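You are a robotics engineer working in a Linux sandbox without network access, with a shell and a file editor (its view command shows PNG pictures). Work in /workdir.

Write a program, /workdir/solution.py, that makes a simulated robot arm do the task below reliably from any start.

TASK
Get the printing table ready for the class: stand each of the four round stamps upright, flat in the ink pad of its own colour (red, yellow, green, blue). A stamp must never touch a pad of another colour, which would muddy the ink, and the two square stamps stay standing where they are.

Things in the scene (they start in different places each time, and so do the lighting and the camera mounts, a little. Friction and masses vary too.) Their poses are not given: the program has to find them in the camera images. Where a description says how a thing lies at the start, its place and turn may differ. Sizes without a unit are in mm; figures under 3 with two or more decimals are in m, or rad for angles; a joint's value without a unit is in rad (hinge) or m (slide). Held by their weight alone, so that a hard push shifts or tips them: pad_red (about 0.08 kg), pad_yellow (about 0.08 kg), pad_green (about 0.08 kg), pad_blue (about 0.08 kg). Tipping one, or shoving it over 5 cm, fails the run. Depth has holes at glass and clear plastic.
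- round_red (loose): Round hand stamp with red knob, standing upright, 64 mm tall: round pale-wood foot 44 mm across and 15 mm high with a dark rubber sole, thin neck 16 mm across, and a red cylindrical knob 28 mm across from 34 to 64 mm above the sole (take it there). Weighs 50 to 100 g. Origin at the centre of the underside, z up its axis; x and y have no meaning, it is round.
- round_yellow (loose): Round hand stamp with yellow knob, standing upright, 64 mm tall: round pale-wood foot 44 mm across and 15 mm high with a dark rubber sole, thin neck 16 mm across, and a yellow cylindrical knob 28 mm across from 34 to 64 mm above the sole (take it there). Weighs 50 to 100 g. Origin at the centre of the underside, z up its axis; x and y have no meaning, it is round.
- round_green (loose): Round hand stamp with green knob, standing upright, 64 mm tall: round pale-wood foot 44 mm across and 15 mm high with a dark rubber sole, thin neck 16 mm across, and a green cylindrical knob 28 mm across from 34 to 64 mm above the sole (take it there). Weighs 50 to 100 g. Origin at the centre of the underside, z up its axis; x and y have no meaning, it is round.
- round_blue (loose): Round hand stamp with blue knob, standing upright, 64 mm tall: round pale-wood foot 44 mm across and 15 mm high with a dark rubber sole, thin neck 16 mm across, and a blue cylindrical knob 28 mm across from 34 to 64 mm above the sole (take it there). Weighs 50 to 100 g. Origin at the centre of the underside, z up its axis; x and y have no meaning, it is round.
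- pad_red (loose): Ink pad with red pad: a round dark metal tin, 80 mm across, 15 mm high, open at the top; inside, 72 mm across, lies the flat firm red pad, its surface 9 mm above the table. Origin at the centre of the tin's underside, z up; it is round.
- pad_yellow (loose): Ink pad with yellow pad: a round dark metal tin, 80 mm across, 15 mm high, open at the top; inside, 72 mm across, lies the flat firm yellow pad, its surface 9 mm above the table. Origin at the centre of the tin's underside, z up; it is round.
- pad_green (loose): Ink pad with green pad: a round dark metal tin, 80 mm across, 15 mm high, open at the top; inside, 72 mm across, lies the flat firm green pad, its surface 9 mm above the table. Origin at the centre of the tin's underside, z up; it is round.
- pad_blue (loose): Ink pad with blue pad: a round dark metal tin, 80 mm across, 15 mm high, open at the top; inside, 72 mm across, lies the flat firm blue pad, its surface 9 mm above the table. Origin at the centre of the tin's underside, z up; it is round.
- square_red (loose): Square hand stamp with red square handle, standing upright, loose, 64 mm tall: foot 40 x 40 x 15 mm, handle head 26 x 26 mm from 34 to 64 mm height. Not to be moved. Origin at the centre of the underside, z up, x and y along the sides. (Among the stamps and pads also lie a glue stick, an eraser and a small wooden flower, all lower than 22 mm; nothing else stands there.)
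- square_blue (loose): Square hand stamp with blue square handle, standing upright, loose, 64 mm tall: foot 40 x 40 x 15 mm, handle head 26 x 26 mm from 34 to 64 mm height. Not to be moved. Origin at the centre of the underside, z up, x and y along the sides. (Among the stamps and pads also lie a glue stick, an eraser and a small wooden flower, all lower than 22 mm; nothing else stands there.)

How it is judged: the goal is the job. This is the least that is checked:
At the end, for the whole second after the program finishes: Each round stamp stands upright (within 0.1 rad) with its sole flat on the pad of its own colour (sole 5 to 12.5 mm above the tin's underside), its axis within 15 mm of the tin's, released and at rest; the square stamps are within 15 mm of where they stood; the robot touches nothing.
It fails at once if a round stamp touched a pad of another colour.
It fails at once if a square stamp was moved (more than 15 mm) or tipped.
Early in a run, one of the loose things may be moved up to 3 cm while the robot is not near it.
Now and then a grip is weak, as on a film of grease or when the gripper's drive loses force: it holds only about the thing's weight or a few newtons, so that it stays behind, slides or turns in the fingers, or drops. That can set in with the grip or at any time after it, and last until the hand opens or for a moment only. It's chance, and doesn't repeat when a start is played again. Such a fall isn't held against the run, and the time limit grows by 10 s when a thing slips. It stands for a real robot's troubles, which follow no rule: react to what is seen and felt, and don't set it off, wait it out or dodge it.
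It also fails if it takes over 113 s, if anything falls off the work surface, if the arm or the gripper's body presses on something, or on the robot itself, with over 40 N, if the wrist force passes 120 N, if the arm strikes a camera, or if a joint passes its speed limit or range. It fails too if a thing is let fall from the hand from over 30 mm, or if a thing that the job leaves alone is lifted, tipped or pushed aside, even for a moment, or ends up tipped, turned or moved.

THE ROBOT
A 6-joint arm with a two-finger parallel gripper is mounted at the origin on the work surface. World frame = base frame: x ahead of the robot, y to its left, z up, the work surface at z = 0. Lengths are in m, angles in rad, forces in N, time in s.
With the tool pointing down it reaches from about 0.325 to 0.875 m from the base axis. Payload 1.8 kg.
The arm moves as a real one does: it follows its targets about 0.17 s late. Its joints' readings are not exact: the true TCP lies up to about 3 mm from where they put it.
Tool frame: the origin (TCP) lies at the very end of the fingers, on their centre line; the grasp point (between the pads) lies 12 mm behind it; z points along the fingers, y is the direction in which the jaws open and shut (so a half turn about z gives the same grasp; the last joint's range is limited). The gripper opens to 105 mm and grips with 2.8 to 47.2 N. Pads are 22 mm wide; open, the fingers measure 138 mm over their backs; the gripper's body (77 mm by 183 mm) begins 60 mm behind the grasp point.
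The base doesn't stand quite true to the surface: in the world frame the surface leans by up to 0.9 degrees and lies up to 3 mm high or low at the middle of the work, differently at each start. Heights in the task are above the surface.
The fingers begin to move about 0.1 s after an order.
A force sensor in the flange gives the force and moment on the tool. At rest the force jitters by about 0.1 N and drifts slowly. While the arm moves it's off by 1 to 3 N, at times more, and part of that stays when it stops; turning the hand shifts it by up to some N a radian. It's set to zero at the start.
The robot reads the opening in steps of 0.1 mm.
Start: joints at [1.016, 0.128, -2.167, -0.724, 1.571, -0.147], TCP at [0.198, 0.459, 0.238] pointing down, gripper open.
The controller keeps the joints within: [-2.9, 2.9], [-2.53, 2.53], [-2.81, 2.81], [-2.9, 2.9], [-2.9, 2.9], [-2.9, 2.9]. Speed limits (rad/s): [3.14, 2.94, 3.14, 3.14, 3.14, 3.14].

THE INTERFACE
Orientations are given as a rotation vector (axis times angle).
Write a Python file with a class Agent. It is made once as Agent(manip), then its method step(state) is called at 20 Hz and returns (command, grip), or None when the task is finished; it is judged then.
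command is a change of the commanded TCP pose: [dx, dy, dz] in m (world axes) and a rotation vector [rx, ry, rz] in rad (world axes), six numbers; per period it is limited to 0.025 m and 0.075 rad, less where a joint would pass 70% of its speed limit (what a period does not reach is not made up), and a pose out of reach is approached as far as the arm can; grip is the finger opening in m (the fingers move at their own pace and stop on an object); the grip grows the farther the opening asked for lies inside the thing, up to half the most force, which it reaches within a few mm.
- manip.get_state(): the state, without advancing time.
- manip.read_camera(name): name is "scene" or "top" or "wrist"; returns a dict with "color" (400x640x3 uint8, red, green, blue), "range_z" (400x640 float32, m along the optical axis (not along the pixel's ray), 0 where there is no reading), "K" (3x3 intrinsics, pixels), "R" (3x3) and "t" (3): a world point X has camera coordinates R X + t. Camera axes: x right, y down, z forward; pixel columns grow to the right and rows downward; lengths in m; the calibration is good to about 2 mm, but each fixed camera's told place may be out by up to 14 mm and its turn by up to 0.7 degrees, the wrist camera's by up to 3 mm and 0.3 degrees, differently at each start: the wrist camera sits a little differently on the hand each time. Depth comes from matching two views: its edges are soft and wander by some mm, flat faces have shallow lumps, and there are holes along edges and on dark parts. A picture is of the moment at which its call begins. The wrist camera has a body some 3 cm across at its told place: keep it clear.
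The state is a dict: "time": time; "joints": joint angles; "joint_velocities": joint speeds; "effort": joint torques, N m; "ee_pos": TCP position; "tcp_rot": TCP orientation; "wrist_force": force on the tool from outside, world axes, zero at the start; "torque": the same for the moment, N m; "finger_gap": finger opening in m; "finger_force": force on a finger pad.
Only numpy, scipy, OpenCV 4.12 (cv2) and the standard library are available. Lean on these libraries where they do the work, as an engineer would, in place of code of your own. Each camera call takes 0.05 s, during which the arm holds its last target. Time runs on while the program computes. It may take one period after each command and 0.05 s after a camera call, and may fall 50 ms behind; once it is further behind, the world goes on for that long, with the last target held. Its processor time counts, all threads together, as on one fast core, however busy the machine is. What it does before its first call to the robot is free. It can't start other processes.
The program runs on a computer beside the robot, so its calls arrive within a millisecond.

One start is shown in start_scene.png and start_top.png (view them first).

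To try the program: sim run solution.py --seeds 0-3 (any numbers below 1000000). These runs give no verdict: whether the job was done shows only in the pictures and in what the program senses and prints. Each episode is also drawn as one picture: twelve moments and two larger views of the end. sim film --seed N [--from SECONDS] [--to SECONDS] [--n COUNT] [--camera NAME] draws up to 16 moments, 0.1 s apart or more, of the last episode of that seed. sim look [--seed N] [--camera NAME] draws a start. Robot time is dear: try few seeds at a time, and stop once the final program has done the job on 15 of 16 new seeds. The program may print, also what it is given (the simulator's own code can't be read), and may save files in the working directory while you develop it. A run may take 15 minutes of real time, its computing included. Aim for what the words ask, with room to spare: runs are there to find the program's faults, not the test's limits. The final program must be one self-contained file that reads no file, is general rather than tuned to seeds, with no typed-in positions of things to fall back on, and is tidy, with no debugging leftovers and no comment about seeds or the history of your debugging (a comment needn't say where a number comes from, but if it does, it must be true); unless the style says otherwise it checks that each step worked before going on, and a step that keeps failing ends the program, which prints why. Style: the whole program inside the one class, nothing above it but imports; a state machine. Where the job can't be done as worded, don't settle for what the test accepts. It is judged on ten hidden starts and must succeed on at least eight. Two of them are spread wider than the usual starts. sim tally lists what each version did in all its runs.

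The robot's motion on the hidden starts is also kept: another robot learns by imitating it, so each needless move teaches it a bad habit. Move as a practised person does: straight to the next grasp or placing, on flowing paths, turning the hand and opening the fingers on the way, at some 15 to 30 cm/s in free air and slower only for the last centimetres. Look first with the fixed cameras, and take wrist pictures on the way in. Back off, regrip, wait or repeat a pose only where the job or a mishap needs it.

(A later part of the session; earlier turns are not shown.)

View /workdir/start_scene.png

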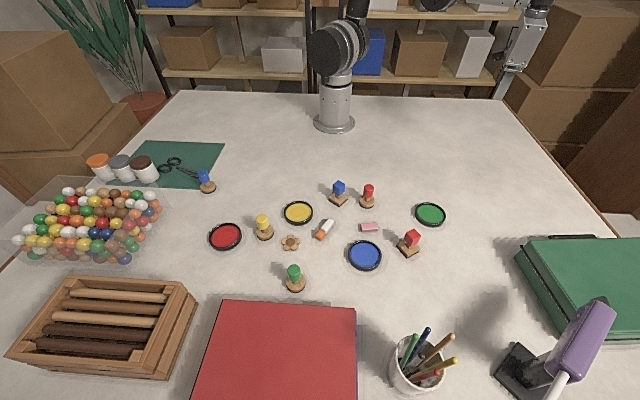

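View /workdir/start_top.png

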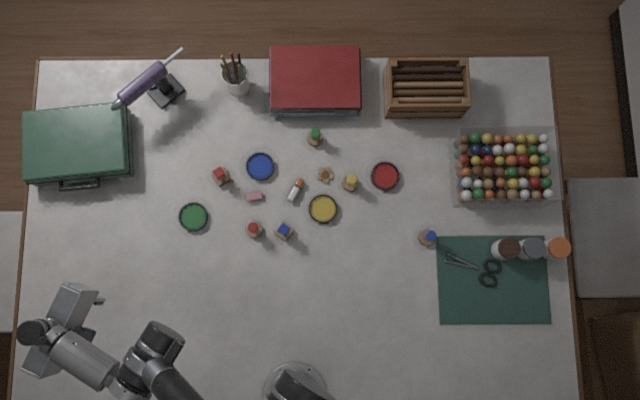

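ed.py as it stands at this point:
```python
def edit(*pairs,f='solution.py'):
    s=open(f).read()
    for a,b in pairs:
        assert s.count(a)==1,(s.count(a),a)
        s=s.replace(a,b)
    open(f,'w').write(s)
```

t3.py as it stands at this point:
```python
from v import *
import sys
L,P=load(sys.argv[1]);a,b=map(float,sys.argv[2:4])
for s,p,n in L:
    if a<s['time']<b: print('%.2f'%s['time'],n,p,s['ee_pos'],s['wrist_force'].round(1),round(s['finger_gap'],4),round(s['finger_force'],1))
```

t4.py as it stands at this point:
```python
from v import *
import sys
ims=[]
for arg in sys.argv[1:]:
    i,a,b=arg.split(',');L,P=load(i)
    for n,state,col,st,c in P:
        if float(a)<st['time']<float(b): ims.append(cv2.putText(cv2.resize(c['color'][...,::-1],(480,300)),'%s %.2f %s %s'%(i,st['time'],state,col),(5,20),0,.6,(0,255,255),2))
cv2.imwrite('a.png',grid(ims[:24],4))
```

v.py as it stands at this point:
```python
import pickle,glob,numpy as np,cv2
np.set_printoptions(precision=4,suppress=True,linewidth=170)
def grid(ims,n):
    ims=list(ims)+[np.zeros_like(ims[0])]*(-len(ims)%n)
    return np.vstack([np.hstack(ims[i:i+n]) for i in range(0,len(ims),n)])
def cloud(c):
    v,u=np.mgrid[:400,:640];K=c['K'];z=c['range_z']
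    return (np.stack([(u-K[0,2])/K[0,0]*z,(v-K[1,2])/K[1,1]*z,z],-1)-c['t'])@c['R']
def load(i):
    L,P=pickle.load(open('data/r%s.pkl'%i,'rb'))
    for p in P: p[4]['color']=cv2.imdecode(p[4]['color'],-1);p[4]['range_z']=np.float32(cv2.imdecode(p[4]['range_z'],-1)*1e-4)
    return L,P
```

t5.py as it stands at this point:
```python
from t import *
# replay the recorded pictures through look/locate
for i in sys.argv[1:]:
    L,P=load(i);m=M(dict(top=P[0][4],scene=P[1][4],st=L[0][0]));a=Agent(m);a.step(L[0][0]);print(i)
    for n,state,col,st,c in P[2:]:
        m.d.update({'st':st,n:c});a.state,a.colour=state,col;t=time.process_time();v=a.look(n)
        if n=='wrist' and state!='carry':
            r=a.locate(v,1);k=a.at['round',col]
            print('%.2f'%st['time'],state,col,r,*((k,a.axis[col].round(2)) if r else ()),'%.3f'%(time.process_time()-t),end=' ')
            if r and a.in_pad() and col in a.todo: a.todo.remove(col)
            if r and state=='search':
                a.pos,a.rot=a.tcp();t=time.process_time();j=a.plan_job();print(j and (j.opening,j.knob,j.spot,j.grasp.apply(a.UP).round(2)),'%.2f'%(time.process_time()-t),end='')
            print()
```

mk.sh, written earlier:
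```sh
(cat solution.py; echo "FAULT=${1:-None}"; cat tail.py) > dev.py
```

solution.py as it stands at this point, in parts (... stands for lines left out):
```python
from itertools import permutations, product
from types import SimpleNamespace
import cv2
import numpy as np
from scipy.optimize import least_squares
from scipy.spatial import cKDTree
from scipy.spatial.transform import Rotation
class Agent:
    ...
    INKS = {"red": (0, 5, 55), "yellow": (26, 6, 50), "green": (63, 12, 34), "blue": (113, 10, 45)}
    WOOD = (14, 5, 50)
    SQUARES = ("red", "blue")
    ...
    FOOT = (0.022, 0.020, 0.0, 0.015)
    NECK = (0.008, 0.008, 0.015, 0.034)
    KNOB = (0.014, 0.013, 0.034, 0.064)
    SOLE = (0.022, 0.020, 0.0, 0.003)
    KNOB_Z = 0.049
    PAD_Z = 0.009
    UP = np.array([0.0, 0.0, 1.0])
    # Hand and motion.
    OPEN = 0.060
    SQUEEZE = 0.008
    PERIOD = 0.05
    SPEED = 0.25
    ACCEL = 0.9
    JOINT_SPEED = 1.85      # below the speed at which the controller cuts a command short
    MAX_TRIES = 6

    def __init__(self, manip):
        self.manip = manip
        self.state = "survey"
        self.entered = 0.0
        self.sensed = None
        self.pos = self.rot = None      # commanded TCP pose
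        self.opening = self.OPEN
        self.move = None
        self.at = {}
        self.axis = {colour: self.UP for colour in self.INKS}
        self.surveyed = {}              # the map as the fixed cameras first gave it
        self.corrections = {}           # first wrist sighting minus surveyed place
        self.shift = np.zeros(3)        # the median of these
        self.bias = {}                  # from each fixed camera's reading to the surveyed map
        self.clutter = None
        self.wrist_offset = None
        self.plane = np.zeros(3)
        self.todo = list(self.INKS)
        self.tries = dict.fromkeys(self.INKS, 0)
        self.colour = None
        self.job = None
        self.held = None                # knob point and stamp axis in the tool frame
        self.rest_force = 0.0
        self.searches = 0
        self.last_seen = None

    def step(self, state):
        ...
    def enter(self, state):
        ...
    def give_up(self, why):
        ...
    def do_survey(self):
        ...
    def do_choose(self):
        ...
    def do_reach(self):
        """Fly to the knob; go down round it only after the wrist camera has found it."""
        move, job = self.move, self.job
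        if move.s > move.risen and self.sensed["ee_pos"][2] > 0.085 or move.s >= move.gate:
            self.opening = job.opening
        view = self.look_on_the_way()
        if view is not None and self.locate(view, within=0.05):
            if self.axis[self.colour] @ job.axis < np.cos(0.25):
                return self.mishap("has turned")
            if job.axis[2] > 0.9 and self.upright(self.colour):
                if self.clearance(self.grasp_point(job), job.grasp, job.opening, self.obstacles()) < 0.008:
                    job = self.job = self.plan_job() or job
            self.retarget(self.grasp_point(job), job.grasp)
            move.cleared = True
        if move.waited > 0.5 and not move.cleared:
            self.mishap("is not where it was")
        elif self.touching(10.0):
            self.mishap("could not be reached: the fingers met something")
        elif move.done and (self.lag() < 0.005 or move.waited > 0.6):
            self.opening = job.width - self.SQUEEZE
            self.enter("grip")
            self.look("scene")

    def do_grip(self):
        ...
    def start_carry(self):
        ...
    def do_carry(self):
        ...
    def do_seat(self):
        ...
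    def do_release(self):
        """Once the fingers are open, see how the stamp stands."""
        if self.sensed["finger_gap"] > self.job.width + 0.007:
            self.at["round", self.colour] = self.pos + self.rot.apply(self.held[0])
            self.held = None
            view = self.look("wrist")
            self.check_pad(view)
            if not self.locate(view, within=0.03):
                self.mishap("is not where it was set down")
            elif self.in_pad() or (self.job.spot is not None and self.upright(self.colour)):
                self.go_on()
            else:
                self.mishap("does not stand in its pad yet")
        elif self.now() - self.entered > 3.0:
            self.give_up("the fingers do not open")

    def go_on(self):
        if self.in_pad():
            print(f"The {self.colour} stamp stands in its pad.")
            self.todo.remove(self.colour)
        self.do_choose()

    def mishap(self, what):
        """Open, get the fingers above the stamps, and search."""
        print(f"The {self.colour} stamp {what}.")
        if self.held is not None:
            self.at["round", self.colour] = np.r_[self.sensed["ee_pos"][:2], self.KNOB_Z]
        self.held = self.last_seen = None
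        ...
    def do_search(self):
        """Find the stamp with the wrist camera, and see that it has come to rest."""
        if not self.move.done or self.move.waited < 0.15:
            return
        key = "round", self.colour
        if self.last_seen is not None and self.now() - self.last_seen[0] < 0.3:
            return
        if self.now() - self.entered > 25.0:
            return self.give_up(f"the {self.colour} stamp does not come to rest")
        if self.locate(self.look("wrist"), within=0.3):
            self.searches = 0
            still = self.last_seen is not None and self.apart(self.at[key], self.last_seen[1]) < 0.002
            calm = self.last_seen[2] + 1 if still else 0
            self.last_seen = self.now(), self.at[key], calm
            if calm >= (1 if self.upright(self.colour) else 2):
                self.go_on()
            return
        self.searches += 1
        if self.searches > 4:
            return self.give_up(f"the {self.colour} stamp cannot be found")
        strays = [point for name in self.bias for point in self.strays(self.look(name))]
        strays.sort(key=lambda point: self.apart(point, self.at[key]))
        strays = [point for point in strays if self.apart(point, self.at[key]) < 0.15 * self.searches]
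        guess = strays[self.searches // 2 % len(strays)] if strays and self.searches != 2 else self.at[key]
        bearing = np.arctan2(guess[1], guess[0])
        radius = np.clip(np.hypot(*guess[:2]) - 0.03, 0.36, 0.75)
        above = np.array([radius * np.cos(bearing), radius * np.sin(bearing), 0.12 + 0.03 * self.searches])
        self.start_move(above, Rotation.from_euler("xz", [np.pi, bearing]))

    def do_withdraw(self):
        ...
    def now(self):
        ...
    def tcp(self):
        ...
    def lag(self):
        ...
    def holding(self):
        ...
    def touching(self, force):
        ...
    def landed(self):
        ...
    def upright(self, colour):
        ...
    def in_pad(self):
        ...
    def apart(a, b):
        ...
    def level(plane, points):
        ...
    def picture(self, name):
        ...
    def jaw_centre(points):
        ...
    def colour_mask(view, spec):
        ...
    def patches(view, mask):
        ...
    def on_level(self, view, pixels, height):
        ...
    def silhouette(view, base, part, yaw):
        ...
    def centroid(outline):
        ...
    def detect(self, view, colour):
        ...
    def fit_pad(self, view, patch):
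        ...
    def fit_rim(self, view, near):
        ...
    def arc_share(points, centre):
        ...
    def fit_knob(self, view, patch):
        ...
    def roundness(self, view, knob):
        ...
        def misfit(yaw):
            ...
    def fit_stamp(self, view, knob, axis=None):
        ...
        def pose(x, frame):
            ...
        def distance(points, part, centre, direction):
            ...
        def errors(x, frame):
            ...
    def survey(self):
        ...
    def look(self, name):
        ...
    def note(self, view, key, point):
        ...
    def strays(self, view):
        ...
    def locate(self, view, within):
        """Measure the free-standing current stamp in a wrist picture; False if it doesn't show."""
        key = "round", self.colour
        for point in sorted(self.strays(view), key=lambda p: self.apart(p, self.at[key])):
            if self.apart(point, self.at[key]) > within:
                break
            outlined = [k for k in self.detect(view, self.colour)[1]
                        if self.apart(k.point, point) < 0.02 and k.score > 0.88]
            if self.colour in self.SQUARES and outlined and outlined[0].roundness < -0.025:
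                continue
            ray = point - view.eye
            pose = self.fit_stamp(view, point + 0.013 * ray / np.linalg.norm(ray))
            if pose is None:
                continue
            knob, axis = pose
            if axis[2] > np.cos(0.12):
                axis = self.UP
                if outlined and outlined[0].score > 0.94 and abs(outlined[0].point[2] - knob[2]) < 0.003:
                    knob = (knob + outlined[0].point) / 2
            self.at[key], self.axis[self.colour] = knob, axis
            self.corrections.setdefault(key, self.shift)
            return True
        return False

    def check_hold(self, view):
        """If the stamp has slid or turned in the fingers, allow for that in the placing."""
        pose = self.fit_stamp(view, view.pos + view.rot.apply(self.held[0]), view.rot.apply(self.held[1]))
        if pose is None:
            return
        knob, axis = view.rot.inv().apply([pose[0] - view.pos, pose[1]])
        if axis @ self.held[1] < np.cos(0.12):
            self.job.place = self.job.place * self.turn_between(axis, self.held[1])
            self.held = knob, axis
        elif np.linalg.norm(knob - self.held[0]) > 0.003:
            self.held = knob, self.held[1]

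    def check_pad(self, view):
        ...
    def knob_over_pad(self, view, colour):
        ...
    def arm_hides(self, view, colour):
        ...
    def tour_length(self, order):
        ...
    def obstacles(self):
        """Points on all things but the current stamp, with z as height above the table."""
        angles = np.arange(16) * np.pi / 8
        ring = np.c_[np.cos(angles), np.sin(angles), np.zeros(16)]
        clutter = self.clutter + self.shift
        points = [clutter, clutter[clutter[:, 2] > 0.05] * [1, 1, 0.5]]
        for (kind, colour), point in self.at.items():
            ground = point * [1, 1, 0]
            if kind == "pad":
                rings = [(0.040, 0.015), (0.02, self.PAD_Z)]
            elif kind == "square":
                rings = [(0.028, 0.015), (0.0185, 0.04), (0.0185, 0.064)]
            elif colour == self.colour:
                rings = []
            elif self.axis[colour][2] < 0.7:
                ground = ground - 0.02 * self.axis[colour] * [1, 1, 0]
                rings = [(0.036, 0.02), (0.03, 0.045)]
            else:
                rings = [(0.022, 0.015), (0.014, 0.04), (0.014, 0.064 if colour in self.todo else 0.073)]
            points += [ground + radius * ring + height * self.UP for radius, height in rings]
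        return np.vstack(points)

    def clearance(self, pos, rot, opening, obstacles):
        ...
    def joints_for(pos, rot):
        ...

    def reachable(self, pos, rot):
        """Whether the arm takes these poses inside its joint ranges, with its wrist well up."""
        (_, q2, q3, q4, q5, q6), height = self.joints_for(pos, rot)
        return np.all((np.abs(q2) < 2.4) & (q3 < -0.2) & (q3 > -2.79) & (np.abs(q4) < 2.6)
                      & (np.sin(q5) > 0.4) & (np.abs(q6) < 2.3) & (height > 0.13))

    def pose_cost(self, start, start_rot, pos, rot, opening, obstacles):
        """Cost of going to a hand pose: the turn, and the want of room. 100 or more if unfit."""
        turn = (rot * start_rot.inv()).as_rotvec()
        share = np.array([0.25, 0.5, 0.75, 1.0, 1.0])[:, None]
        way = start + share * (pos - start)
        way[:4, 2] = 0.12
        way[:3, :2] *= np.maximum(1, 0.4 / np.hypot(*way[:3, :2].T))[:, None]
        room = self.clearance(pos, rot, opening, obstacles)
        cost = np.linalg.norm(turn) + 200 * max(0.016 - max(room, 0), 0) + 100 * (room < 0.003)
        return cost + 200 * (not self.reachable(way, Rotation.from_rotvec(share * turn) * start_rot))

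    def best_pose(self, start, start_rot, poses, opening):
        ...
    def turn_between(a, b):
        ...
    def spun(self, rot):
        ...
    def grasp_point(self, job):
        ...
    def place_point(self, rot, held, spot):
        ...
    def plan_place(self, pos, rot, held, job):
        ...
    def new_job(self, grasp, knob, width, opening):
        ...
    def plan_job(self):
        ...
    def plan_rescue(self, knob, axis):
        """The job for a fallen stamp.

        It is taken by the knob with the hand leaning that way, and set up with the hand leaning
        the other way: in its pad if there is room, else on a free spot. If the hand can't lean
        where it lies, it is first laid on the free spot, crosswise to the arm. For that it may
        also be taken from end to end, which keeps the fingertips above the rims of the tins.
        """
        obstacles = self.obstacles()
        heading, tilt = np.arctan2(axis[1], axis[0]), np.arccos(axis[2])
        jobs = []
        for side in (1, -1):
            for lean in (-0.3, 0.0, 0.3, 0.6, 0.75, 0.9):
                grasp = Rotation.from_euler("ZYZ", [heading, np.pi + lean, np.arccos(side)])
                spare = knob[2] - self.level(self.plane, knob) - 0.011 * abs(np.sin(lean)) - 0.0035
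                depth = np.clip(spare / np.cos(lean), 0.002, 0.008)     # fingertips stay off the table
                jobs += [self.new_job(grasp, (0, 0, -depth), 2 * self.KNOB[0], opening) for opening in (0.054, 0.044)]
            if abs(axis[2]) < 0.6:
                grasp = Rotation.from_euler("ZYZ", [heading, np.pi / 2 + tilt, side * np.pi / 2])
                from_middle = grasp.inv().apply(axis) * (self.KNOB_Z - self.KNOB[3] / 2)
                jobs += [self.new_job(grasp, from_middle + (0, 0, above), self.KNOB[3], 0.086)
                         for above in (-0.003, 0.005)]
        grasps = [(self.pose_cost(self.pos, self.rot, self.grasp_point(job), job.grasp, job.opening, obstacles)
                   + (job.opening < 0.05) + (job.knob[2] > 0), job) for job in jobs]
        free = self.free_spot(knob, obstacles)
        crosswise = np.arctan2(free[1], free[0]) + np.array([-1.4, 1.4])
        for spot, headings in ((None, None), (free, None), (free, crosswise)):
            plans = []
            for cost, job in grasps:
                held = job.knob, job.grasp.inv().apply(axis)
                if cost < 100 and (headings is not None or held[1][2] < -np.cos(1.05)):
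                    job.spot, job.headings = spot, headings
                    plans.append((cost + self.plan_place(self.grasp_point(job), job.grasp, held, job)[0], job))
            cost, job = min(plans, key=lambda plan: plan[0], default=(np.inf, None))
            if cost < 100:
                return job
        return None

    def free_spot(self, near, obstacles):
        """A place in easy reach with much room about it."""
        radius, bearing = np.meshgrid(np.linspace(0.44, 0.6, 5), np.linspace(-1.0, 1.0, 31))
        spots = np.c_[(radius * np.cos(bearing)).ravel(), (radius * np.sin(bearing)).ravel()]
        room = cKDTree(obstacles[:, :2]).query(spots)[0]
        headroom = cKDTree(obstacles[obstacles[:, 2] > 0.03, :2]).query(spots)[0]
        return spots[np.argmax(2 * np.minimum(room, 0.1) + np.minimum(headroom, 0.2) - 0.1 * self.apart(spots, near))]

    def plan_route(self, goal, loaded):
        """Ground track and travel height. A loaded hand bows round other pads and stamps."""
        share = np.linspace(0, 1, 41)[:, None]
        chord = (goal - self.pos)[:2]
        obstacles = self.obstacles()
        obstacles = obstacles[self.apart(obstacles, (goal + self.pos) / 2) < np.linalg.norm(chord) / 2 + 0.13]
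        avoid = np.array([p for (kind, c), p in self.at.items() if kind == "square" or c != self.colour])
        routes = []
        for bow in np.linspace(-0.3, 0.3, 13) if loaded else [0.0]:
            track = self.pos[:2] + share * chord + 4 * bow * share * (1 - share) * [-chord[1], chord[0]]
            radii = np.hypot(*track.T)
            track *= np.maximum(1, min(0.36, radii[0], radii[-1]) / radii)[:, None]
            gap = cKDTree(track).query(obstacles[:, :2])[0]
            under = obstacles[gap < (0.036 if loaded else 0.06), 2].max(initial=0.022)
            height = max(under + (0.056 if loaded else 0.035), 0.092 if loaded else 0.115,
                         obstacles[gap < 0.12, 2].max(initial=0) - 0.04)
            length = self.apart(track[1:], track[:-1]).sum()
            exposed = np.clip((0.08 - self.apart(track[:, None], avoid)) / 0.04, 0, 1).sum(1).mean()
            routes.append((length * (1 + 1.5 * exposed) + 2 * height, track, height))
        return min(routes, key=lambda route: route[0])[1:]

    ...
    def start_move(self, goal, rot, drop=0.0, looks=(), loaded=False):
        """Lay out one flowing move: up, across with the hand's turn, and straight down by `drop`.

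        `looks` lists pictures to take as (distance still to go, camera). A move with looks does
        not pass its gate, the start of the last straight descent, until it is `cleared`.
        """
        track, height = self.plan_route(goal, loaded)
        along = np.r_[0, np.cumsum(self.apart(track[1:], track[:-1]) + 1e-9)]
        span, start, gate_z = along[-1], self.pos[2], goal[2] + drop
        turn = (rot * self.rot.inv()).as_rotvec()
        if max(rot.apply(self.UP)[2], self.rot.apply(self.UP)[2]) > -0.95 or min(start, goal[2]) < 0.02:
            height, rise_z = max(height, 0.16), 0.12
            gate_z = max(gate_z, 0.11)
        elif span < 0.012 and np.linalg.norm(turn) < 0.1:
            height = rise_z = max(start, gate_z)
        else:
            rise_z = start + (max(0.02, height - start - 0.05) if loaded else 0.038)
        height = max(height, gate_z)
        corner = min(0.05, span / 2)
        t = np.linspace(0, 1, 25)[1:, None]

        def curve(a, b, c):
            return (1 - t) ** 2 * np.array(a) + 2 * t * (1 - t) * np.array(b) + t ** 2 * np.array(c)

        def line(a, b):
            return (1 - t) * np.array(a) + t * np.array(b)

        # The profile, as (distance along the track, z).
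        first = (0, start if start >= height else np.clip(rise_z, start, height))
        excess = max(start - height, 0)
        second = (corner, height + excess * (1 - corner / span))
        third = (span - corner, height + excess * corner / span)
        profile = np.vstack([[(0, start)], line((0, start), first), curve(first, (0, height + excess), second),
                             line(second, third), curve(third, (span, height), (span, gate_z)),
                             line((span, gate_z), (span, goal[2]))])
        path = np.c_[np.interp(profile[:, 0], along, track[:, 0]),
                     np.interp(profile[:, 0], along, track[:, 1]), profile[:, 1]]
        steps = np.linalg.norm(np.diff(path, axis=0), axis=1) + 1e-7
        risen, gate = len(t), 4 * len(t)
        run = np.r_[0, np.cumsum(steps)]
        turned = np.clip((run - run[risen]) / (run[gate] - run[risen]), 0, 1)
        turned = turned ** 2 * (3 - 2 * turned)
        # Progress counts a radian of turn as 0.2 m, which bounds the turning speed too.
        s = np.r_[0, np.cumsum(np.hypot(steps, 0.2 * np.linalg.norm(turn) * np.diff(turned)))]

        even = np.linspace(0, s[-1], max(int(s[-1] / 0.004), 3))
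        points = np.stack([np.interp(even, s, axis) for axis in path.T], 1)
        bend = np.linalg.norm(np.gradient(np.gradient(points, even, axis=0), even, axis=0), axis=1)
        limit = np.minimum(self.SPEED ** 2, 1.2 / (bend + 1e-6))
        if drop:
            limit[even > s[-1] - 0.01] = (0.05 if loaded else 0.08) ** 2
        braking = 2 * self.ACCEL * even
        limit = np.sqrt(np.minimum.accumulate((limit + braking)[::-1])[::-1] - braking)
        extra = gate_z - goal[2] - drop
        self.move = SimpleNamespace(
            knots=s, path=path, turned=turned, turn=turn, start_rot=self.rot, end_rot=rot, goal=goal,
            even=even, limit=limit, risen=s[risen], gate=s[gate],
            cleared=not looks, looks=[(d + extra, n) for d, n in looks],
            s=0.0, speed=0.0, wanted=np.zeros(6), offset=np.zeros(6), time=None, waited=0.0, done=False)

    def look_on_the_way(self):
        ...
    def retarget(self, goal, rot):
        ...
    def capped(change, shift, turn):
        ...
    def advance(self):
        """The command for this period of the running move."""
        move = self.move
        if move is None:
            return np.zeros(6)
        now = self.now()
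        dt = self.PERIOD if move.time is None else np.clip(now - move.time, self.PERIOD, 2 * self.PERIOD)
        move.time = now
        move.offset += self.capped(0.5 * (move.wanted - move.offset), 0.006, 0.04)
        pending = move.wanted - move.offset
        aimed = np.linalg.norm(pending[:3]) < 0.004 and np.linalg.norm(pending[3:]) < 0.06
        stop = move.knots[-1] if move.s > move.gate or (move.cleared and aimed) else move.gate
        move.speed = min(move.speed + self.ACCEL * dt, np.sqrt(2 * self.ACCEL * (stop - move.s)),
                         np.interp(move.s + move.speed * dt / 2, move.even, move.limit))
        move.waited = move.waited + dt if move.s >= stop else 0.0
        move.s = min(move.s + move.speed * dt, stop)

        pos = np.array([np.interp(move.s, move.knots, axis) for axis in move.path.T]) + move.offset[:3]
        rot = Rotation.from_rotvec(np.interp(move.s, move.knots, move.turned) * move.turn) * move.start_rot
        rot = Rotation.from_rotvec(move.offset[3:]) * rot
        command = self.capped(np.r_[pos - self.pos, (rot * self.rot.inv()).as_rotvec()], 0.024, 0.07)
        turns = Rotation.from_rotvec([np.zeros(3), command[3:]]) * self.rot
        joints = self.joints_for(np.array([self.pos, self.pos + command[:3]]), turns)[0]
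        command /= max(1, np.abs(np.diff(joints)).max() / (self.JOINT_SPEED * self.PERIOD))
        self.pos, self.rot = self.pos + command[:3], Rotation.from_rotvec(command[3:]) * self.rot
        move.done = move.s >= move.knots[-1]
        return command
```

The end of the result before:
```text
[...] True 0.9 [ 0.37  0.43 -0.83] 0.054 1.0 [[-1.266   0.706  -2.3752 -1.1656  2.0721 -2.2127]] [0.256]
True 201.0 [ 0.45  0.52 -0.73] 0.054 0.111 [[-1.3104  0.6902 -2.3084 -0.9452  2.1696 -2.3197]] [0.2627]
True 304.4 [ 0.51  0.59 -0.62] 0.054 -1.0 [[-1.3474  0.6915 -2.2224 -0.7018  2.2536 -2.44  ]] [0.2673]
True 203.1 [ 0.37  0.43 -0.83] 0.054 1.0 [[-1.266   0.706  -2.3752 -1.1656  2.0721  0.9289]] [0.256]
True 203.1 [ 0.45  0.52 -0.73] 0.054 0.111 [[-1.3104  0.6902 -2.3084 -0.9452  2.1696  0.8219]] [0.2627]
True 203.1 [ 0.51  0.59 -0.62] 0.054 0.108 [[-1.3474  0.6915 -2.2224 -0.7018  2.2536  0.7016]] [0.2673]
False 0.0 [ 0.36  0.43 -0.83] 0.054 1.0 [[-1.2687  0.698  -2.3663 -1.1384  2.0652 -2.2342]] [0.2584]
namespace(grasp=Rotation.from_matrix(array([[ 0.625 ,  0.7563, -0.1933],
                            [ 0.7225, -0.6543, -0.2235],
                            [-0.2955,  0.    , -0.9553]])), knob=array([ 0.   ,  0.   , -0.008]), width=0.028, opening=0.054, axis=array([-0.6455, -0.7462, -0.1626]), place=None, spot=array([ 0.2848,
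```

```bash
cd /workdir; python3 - <<'E'
from ed import edit
s=open('solution.py').read()
def span(a,b): i=s.index(a); return s[i:s.index(b,i)]
edit(
('np.array([-1.4, 1.4])','np.array([-np.pi / 2, np.pi / 2])'),
('(np.abs(q6) < 2.3)','(np.abs(q6) < 2.4)'),
(span('        if max(rot.apply(self.UP)[2], self.rot','        else:\n            rise_z = start'),
'''        leaning = max(rot.apply(self.UP)[2], self.rot.apply(self.UP)[2]) > -0.95
        if span < 0.012 and np.linalg.norm(turn) < 0.1:
            height = rise_z = max(start, gate_z)
        elif leaning or min(start, goal[2]) < 0.02:
            height, rise_z, gate_z = max(height, 0.16), 0.12, max(gate_z, 0.11)
'''),
('''            if not self.locate(view, within=0.03):''','''            if self.job.headings is not None:
                self.mishap("now lies where it can be set up")
            elif not self.locate(view, within=0.03):'''),
('''    def go_on(self):
''','''    def go_on(self):
        """Tick the stamp off if it stands in its pad, and set off again."""
        middle = self.at["round", self.colour] - 0.02 * self.axis[self.colour]
        for colour in self.INKS:
            if colour != self.colour and self.apart(middle, self.at["pad", colour]) < 0.04:
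                print(f"The {self.colour} stamp has fallen on the {colour} pad: the ink may be muddied.")
'''),
('if move.s > move.risen and self.sensed["ee_pos"][2] > 0.085 or move.s >= move.gate:','if (move.s > move.risen and self.sensed["ee_pos"][2] > 0.085) or move.s >= move.gate:'),
('''        strays.sort(key=lambda point: self.apart(point, self.at[key]))
        strays = [point for point in strays if self.apart(point, self.at[key]) < 0.15 * self.searches]
''','''        strays = [point for point in strays if self.apart(point, self.at[key]) < 0.15 * self.searches]
        strays.sort(key=lambda point: self.apart(point, self.at[key]))
        # Try the nearest sighting, then the place where it was lost, then further sightings.
'''),
)
E
python3 -m pyflakes solution.py 2>&1 | head; awk 'length>120' solution.py; sh mk.sh "(1,0.45,0.08)"; sim run dev.py --seeds 14,15,16 | grep -v stands
```

```text
seed 14: ran (39.02 s, 0.82 s of it while the program computed)
  peaks (forces smoothed over 0.04 s; joint_speed as a share of its limit): {'wrist_N': 18.35, 'joint_speed': 0.49}
  printed:
    t 5.7 carry [ 0.3658 -0.1773  0.0917]
    The yellow stamp INJECTED.
    t 13.5 release [ 0.2842 -0.3371  0.007 ]
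    The yellow stamp now lies where it can be set up.
       t 21.3 off [-0.0009 -0.0011  0.0488]
       t 26.4 off [-0.0005  0.0007  0.049 ]
       t 31.2 off [-0.0001  0.      0.0491]
       t 36.3 off [0.0003 0.0001 0.0491]
    All four round stamps stand in their pads.
    id 16534
seed 15: ran (57.23 s, 0.92 s of it while the program computed)
  peaks (forces smoothed over 0.04 s; joint_speed as a share of its limit): {'wrist_N': 14.75, 'joint_speed': 0.45}
  printed:
       t 7.1 off [-0.0002  0.0045  0.0489]
       t 11.0 off [-0.      0.0011  0.0486]
    t 13.5 carry [ 0.4713 -0.0367  0.0674]
    The yellow stamp slipped out of the fingers.
       t 18.3 off [-0.0003  0.0012  0.0488]
    t 21.4 carry [ 0.5636 -0.0575  0.1209]
    The red stamp INJECTED.
    t 29.1 release [ 0.3175 -0.3087  0.0118]
    The red stamp now lies where it can be set up.
       t 38.8 off [-0.0008  0.0008  0.0467]
    t 38.8 release [0.4718 0.2039 0.0542]
    The red stamp is not where it was set down.
       t 44.6 off [-0.0015  0.0002  0.0469]
    t 44.6 release [0.4828 0.2137 0.0476]
    The red stamp is not where it was set down.
       t 49.3 off [-0.0008  0.0006  0.0468]
    t 49.3 release [0.4959 0.2198 0.0482]
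    The red stamp is not where it was set down.
       t 54.1 off [-0.0011  0.      0.0467]
    t 54.1 release [0.5067 0.2277 0.0483]
    The red stamp is not where it was set down.
    Stopping: the red stamp is not placed after 6 tries
    id 86238
seed 16: ran (33.72 s, 0.82 s of it while the program computed)
  peaks (forces smoothed over 0.04 s; joint_speed as a share of its limit): {'wrist_N': 18.92, 'joint_speed': 0.53}
  printed:
    t 3.1 carry [0.4521 0.2856 0.0952]
    The green stamp INJECTED.
    t 8.0 carry [0.5252 0.2856 0.0373]
    The green stamp slipped out of the fingers.
    t 10.8 carry [0.5244 0.2856 0.0376]
    The green stamp slipped out of the fingers.
       t 17.4 off [ 0.0027 -0.0013  0.049 ]
       t 22.1 off [ 0.0012 -0.001   0.0488]
       t 26.5 off [ 0.0003 -0.0008  0.0491]
       t 31.1 off [0.0007 0.0016 0.0489]
    All four round stamps stand in their pads.
    id 31785
seed 14 drawn, picture: /workdir/pics/film_73_14.png
seed 15 drawn, picture: /workdir/pics/film_73_15.png
seed 16 drawn, picture: /workdir/pics/film_73_16.png
3 run
```

```bash
cd /workdir; awk '$1>33 && $1<47' data/r86238.txt | cut -c1-190; awk '$1>4 && $1<14' data/r31785.txt | cut -c1-220;  python3 t3.py 31785 7.2 8.1; python3 t4.py 86238,37,46 31785,6,9.2
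```

View /workdir/a.png

```text
33.08 -> grip red [ 0.3238 -0.2996  0.0108] gap 0.0540 fz -0.8  
33.43 -> carry red [ 0.3259 -0.2976  0.0092] gap 0.0273 fz 0.3  
36.83   hold [ 0.0022 -0.0019 -0.003   0.7376 -0.0083 -0.6752] [ 0.0013  0.     -0.0034] pad [0.4588 0.1951 0.0109]
37.18   hold [ 0.003   0.0006 -0.0022  0.7388  0.0017 -0.6739] [ 0.0013  0.     -0.0034] pad [0.459  0.1988 0.0094]
37.68 -> seat red [0.4704 0.2036 0.0653] gap 0.0273 fz -0.7  
38.48 -> release red [0.4714 0.2039 0.0546] gap 0.0273 fz 3.2  dz -0.0005
38.83   locate False [0.4587 0.199  0.0558] d [0. 0. 0.] [ 0.6509  0.7454 -0.144 ] ('off', array([-0.0008,  0.0008,  0.0467]))
38.83 -> search red [0.4718 0.2039 0.0542] gap 0.0391 fz 0.5  
39.48   locate True [0.4711 0.2071 0.0579] d [0.0124 0.008  0.0021] [0. 0. 1.] 
39.88   locate True [0.4706 0.2041 0.0579] d [-0.0005 -0.003  -0.    ] [0. 0. 1.] 
40.23   locate True [0.4712 0.2043 0.0579] d [0.0006 0.0002 0.    ] [0. 0. 1.] 
40.23 -> reach red [0.4711 0.2039 0.1144] gap 0.0540 fz 0.0 (None, None, 0.06, array([ 0.   ,  0.   , -0.015]), array([-0.,  0., -1.])) 
40.88   locate True [0.4724 0.203  0.0584] d [ 0.001  -0.002   0.0087] [0. 0. 1.] 
41.18   locate True [0.4692 0.2079 0.0586] d [0.0014 0.0011 0.0085] [0. 0. 1.] 
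42.23 -> grip red [0.4797 0.2139 0.0487] gap 0.0600 fz -0.8  
42.63 -> carry red [0.4803 0.2138 0.0483] gap 0.0275 fz -0.6  
42.73   hold [-0.0011  0.0001 -0.0107  0.0086  0.0027 -1.    ] [-0.0046  0.     -0.0103] pad [0.4595 0.1983 0.0091]
43.23   hold [-0.001  -0.0001 -0.0108  0.0088 -0.0035 -1.    ] [-0.0011  0.0001 -0.0107] pad [0.4693 0.2075 0.0101]
43.53 -> seat red [0.4822 0.2147 0.0614] gap 0.0275 fz -0.6  
44.28 -> release red [0.4823 0.2136 0.0483] gap 0.0275 fz 5.8  dz -0.0003
44.63   locate False [0.4698 0.2083 0.057 ] d [0. 0. 0.] [0. 0. 1.] ('off', array([-0.0015,  0.0002,  0.0469]))
44.63 -> search red [0.4828 0.2137 0.0476] gap 0.0393 fz 0.6  
45.28   locate True [0.4833 0.2156 0.059 ] d [0.0134 0.0073 0.002 ] [0. 0. 1.] 
45.63   locate True [0.4817 0.215  0.0591] d [-0.0016 -0.0006  0.0001] [0. 0. 1.] 
45.63 -> reach red [0.481  0.2133 0.1138] gap 0.0600 fz 0.7 (None, None, 0.06, array([ 0.   ,  0.   , -0.015]), array([-0.,  0., -1.])) 
45.73   locate True [0.4827 0.2154 0.059 ] d [ 0.0031 -0.0025  0.0086] [0. 0. 1.] 
45.88   locate True [0.4819 0.2148 0.0591] d [ 0.0023 -0.0031  0.0087] [0. 0. 1.] 
46.93 -> grip red [0.4937 0.221  0.0496] gap 0.0600 fz 1.1  
4.40   locate True [0.5376 0.2881 0.0153] d [ 0.0023  0.0007 -0.0005] [ 0.9535  0.2518 -0.1655] 
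4.80   locate True [0.5372 0.2881 0.0153] d [-0.0004 -0.0001 -0.0001] [ 0.9566  0.243  -0.1609] 
5.20   locate True [0.5365 0.2879 0.0153] d [-0.0007 -0.0002  0.0001] [ 0.9542  0.2463 -0.1698] 
5.20 -> reach green [0.4721 0.2335 0.1108] gap 0.0600 fz -0.2 (None, None, 0.054, array([ 0.   ,  0.   , -0.006]), array([-0.66  , -0.1704, -0.7317])) 
6.15   locate True [0.5347 0.2882 0.0166] d [-0.0018  0.0003  0.0012] [ 0.9542  0.2484 -0.1666] 
6.45   locate True [0.5348 0.289  0.0173] d [0.0001 0.0008 0.0007] [ 0.9523  0.2548 -0.1678] 
7.20 -> grip green [0.5299 0.2877 0.0163] gap 0.0540 fz 8.0  
7.55 -> carry green [0.5315 0.2878 0.0156] gap 0.0273 fz 1.4  
7.95 -> search green [0.5252 0.2856 0.0373] gap 0.0226 fz -1.6  
8.45   locate True [0.5346 0.288  0.0173] d [ 0.0094  0.0024 -0.0317] [ 0.9527  0.2505 -0.172 ] 
8.80   locate True [0.5346 0.2876 0.0174] d [-0.     -0.0004  0.0001] [ 0.9568  0.2347 -0.1715] 
9.20   locate True [0.5346 0.2879 0.0173] d [-0.      0.0003 -0.0001] [ 0.9549  0.2416 -0.1727] 
9.20 -> reach green [0.5314 0.2878 0.1111] gap 0.0540 fz -0.3 (None, None, 0.054, array([ 0.    ,  0.    , -0.0062]), array([-0.6608, -0.1672, -0.7317])) 
9.30   locate True [0.5345 0.2878 0.0174] d [-0.0001 -0.0001  0.0001] [ 0.9543  0.2399 -0.1781] 
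9.50   locate True [0.5346 0.2877 0.0175] d [ 0.0001 -0.0001  0.    ] [ 0.9543  0.2434 -0.1732] 
10.10 -> grip green [0.5316 0.2882 0.017 ] gap 0.0540 fz -0.1  
10.45 -> carry green [0.5309 0.288  0.0147] gap 0.0274 fz 1.4  
10.85 -> search green [0.5244 0.2856 0.0376] gap 0.0227 fz 0.1  
11.35   locate True [0.5351 0.2886 0.0175] d [ 0.0106  0.003  -0.0315] [ 0.9542  0.2451 -0.1716] 
11.70   locate True [0.5351 0.288  0.0173] d [ 0.0001 -0.0006 -0.0002] [ 0.9541  0.2459 -0.1709] 
12.05   locate True [0.535  0.2883 0.0174] d [-0.0001  0.0002  0.0001] [ 0.9543  0.2409 -0.1771] 
12.05 -> reach green [0.5309 0.2868 0.111 ] gap 0.0540 fz -0.3 (None, None, 0.054, array([ 0.    ,  0.    , -0.0063]), array([-0.6609, -0.1668, -0.7317])) 
12.15   locate True [0.5349 0.2882 0.0174] d [-0.0001 -0.      0.    ] [ 0.9513  0.2512 -0.1786] 
12.35   locate True [0.535  0.2883 0.0175] d [0.0001 0.0001 0.0001] [ 0.9522  0.2529 -0.1713] 
12.95 -> grip green [0.5326 0.2875 0.0167] gap 0.0540 fz -0.3  
13.30 -> carry green [0.5319 0.2873 0.0146] gap 0.0274 fz 2.2  
7.30 grip [0.5308 0.288  0.0128] [0.5304 0.288  0.0159] [-8.  -0.5 14.6] 0.054 5.3
7.35 grip [0.5308 0.288  0.0128] [0.5304 0.288  0.0159] [-8.6 -0.6 15.1] 0.054 5.6
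7.40 grip [0.5308 0.288  0.0128] [0.5307 0.2878 0.0159] [-4.5 -5.5 13.6] 0.0499 5.4
7.45 grip [0.5308 0.288  0.0128] [0.5314 0.2878 0.016 ] [-4.  -5.7 16. ] 0.0422 6.3
7.50 grip [0.5308 0.288  0.0128] [0.5315 0.2879 0.0159] [-3.2  2.7  5.6] 0.0333 1.3
7.55 carry [0.5308 0.288  0.0151] [0.5315 0.2878 0.0156] [-3.7 -0.1  3.4] 0.0273 23.8
7.60 carry [0.5308 0.288  0.0196] [0.5316 0.2879 0.0154] [-4.2  0.1  6. ] 0.0273 24.0
7.65 carry [0.5308 0.288  0.0263] [0.5316 0.2879 0.0154] [-3.7  0.   6.3] 0.0273 24.0
7.70 carry [0.5308 0.288  0.0353] [0.5316 0.2879 0.0154] [-3.4 -0.1  6.2] 0.0273 24.0
7.75 carry [0.5308 0.288  0.0466] [0.5316 0.2879 0.0154] [-2.6  0.2  4. ] 0.0275 13.3
7.80 carry [0.5308 0.288  0.0591] [0.5304 0.2874 0.0163] [-2.7  0.7  1.2] 0.0278 4.1
7.85 carry [0.5308 0.288  0.0716] [0.5278 0.2865 0.0201] [-2.1  0.4  1.1] 0.0278 3.5
7.90 carry [0.5308 0.288  0.0841] [0.5257 0.2857 0.0272] [-3.4  1.1  0.1] 0.0274 3.1
7.95 search [0.5308 0.288  0.0863] [0.5252 0.2856 0.0373] [-3.5  0.1  0.6] 0.0226 0.0
8.00 search [0.5308 0.288  0.0908] [0.5261 0.2858 0.0494] [-2.9  0.9  1.9] 0.0209 0.0
8.05 search [0.5308 0.288  0.0976] [0.5274 0.2863 0.0617] [-3.   0.2  1.1] 0.0203 0.0
```

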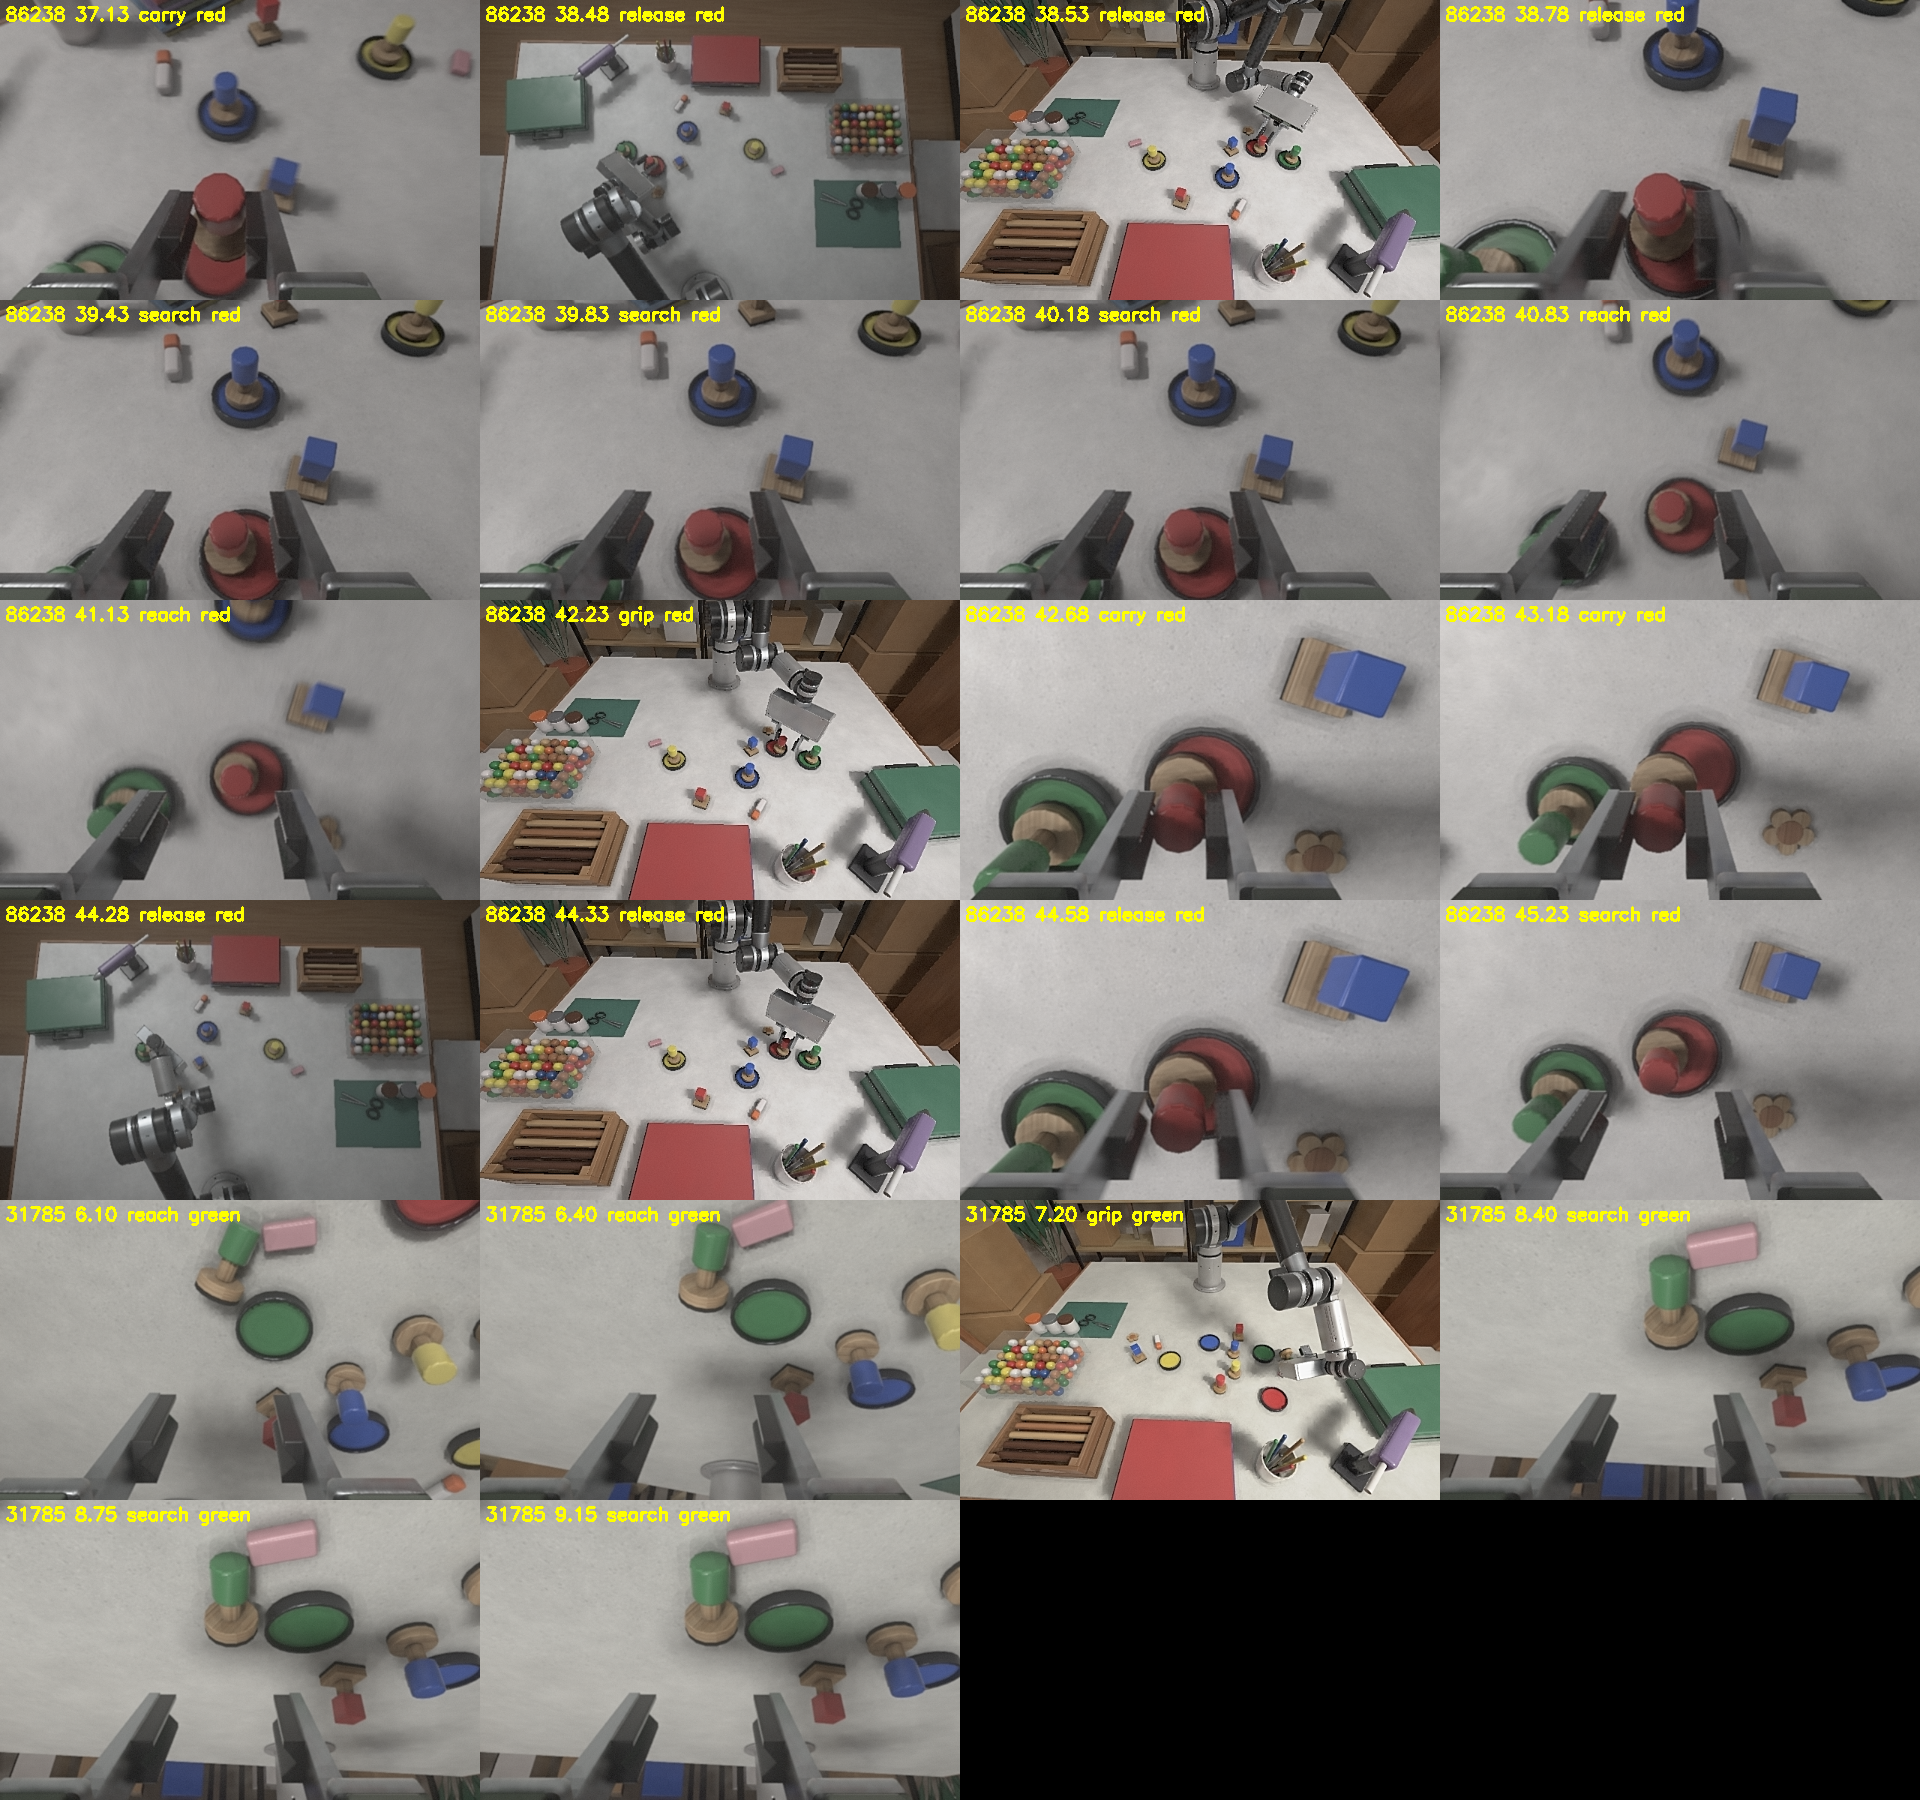

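```bash
cd /workdir; python3 - <<'E'
from v import *
L,P=load('86238');Q=np.array([s['joints'] for s,_,_ in L]);print(Q.min(0),Q.max(0),L[Q[:,2].argmin()][0]['time'],L[Q[:,2].argmin()][1])
from ed import edit
edit(
('MAX_TRIES = 6','MAX_TRIES = 8'),
('''        self.clutter = None
''','''        self.clutter = None
        self.litter = np.zeros((0, 3))  # low things beside a fallen stamp
'''),
('points = [clutter, clutter','points = [self.litter, clutter, clutter'),
('''            self.corrections.setdefault(key, self.shift)
            return True
        return False
''','''            self.corrections.setdefault(key, self.shift)
            if self.state == "search" and axis[2] < 0.9:
                self.litter = self.low_things(view, knob, axis)
            return True
        return False

    def low_things(self, view, knob, axis):
        """Points on low things about a fallen stamp, with z as height above the table."""
        fringe = cv2.dilate(np.uint8((view.height > 0.024) & view.valid), np.ones((13, 13), np.uint8))
        low = np.uint8((view.height > 0.005) & (fringe == 0))
        low = (cv2.erode(low, np.ones((3, 3), np.uint8)) > 0) & view.valid
        points, heights = view.points[low][::9], view.height[low][::9]
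        along = (points - knob) @ axis
        radial = np.linalg.norm(np.cross(points - knob, axis), axis=1)
        own = (along > -0.055) & (along < 0.021) & (radial < np.where(along < -0.025, 0.028, 0.02))
        return np.c_[points[:, :2], heights][~own & (self.apart(points, knob) < 0.1)]
'''),
('''        way[:3, :2] *= np.maximum(1, 0.4 / np.hypot(*way[:3, :2].T))[:, None]
''','''        way[:, :2] = self.round_base(np.vstack([start, way])[:, :2], self.leaning(start_rot, rot))[1:]
'''),
('''    def pose_cost(''','''    def leaning(self, *rotations):
        return any(rot.apply(self.UP)[2] > -0.95 for rot in rotations)

    @staticmethod
    def round_base(track, leaning):
        """A ground track, pushed outwards where it comes too near the base."""
        radii = np.hypot(*track.T)
        return track * np.maximum(1, min(0.55 if leaning else 0.37, radii[0], radii[-1]) / radii)[:, None]

    def pose_cost('''),
('''            radii = np.hypot(*track.T)
            track *= np.maximum(1, min(0.36, radii[0], radii[-1]) / radii)[:, None]
''','''            track = self.round_base(track, leaning)
'''),
('def plan_route(self, goal, loaded):','def plan_route(self, goal, loaded, leaning):'),
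('''        track, height = self.plan_route(goal, loaded)
''','''        leaning = self.leaning(self.rot, rot)
        track, height = self.plan_route(goal, loaded, leaning)
'''),
('''        leaning = max(rot.apply(self.UP)[2], self.rot.apply(self.UP)[2]) > -0.95
''',''),
('limit=limit, risen','limit=limit, leaning=leaning, risen'),
('''        stop = move.knots[-1] if''','''        if move.leaning:        # such moves come near the joint limits: see the arm arrive first
            aimed = aimed and move.s >= move.gate and self.lag() < 0.007
        resting = move.waited > 0.4 and np.abs(self.sensed["joint_velocities"]).max() < 0.02
        if resting and self.lag() > 0.006 and (move.s <= move.gate or self.state == "search"):
            self.pos, self.rot = self.tcp()     # a command was cut short: make it up from here
        stop = move.knots[-1] if'''),
('''move.leaning:        # such''','''move.careful:        # leaning'''),
('limit=limit, leaning=leaning, risen','limit=limit, careful=leaning and drop > 0, risen'),
)
E
python3 t5.py 31785 86238 16534 42882 | grep search | awk 'NR%3==0' | cut -c1-210; sh mk.sh "(1,0.45,0.08)"; sim run dev.py --seeds 15-18 | grep -v stands
```

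```text
[-0.8693 -0.008  -2.801  -2.1109  0.6917 -1.656 ] [ 1.0163  1.099  -1.8445 -0.7237  1.576   1.1626] 36.3333 [0.3592 0.0996 0.16  ]
4.35 search green True [0.5376 0.2881 0.0154] [ 0.95  0.25 -0.17] 0.053 (0.086, array([-0.   ,  0.017, -0.003]), array([0.3863, 0.3481]), array([-0.16, -0.04, -0.99])) 0.03
8.40 search green True [0.5346 0.288  0.0173] [ 0.95  0.25 -0.17] 0.049 (0.086, array([-0.   ,  0.017,  0.005]), array([0.3863, 0.3481]), array([-0.17, -0.04, -0.99])) 0.03
11.30 search green True [0.5352 0.2883 0.0174] [ 0.96  0.24 -0.18] 0.053 (0.086, array([-0.   ,  0.017,  0.005]), array([0.3863, 0.3481]), array([-0.17, -0.04, -0.98])) 0.03
13.88 search yellow True [ 0.4709 -0.0313  0.0475] [0. 0. 1.] 0.040 (0.06, array([ 0.   ,  0.   , -0.015]), None, array([ 0., -0., -1.])) 0.00
22.03 search red True [0.4723 0.002  0.0153] [-0.96  0.26 -0.14] 0.059 (0.086, array([-0.   , -0.017, -0.003]), array([ 0.3269, -0.2945]), array([ 0.13, -0.04, -0.99])) 0.03
29.88 search red True [ 0.3282 -0.2948  0.011 ] [ 0.65  0.74 -0.15] 0.043 (0.054, array([ 0.    ,  0.    , -0.0052]), None, array([-0.52, -0.59, -0.62])) 0.08
39.43 search red True [0.4711 0.2071 0.058 ] [0. 0. 1.] 0.068 (0.06, array([ 0.   ,  0.   , -0.015]), None, array([-0.,  0., -1.])) 0.01
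45.23 search red True [0.4833 0.2156 0.0591] [0. 0. 1.] 0.065 (0.06, array([ 0.   ,  0.   , -0.015]), None, array([ 0., -0., -1.])) 0.01
6.86 search yellow True [ 0.299  -0.1076  0.0135] [-0.87  0.47 -0.16] 0.060 (0.054, array([ 0.   ,  0.   , -0.008]), array([ 0.2848, -0.3354]), array([-0.26,  0.14, -0.96])) 0.03
15.01 search yellow True [ 0.2863 -0.3346  0.0148] [-0.76 -0.63 -0.16] 0.038 (0.054, array([ 0.    ,  0.    , -0.0066]), None, array([ 0.53,  0.43, -0.73])) 0.03
5.75 search red True [0.4065 0.034  0.017 ] [-0.93 -0.35 -0.15] 0.128 (0.086, array([-0.   ,  0.017, -0.003]), array([ 0.2848, -0.3354]), array([ 0.14,  0.05, -0.99])) 0.03
13.00 search red True [ 0.4333 -0.0514  0.0207] [ 0.28  0.96 -0.03] 0.065 (0.086, array([-0.   , -0.017,  0.005]), array([ 0.2848, -0.3354]), array([-0.01, -0.03, -1.  ])) 0.03
seed 15: ran (38.03 s, 0.78 s of it while the program computed)
  peaks (forces smoothed over 0.04 s; joint_speed as a share of its limit): {'wrist_N': 17.57, 'joint_speed': 0.52}
  printed:
    t 5.3 carry [0.3786 0.0836 0.1206]
    The green stamp INJECTED.
    t 13.1 release [0.3865 0.3505 0.012 ]
    The green stamp now lies where it can be set up.
       t 21.0 off [0.0015 0.0016 0.0486]
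       t 25.8 off [ 0.0017 -0.002   0.0487]
       t 30.0 off [ 0.0017 -0.0022  0.0487]
       t 35.4 off [0.0022 0.0004 0.0486]
    All four round stamps stand in their pads.
    id 86238
seed 16: ran (38.66 s, 0.86 s of it while the program computed)
  peaks (forces smoothed over 0.04 s; joint_speed as a share of its limit): {'wrist_N': 17.78, 'joint_speed': 0.4}
  printed:
    t 3.1 carry [0.4521 0.2856 0.0952]
    The green stamp INJECTED.
    t 10.4 release [0.3764 0.3617 0.0179]
    The green stamp now lies where it can be set up.
    t 15.4 carry [0.3844 0.355  0.0418]
    The green stamp slipped out of the fingers.
       t 22.1 off [0.0004 0.0021 0.0489]
       t 27.0 off [0.0017 0.0008 0.0489]
       t 31.4 off [ 0.001  -0.0006  0.0489]
       t 36.0 off [0.0012 0.0012 0.0489]
    All four round stamps stand in their pads.
    id 31785
seed 17: ran (28.82 s, 0.67 s of it while the program computed)
  peaks (forces smoothed over 0.04 s; joint_speed as a share of its limit): {'wrist_N': 12.22, 'joint_speed': 0.3}
  printed:
    t 5.3 carry [ 0.4902 -0.1984  0.0961]
    The yellow stamp INJECTED.
       t 9.6 off [ 0.0007 -0.0001  0.0489]
       t 14.5 off [ 0.0007 -0.0001  0.0489]
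       t 20.5 off [0.001  0.0012 0.049 ]
       t 26.3 off [0.0017 0.0004 0.0491]
    All four round stamps stand in their pads.
    id 11632
seed 18: ran (24.56 s, 0.56 s of it while the program computed)
  peaks (forces smoothed over 0.04 s; joint_speed as a share of its limit): {'wrist_N': 19.16, 'joint_speed': 0.34}
  printed:
       t 4.8 off [-0.      0.0011  0.0489]
    t 8.1 carry [0.5642 0.0835 0.1242]
    The yellow stamp INJECTED.
       t 13.1 off [ 0.     -0.0003  0.0487]
       t 18.1 off [0.0004 0.0015 0.0488]
       t 22.2 off [0.0007 0.     0.0488]
    All four round stamps stand in their pads.
    id 28597
seed 15 drawn, picture: /workdir/pics/film_77_15.png
seed 16 drawn, picture: /workdir/pics/film_77_16.png
seed 17 drawn, picture: /workdir/pics/film_77_17.png
seed 18 drawn, picture: /workdir/pics/film_77_18.png
4 run
```

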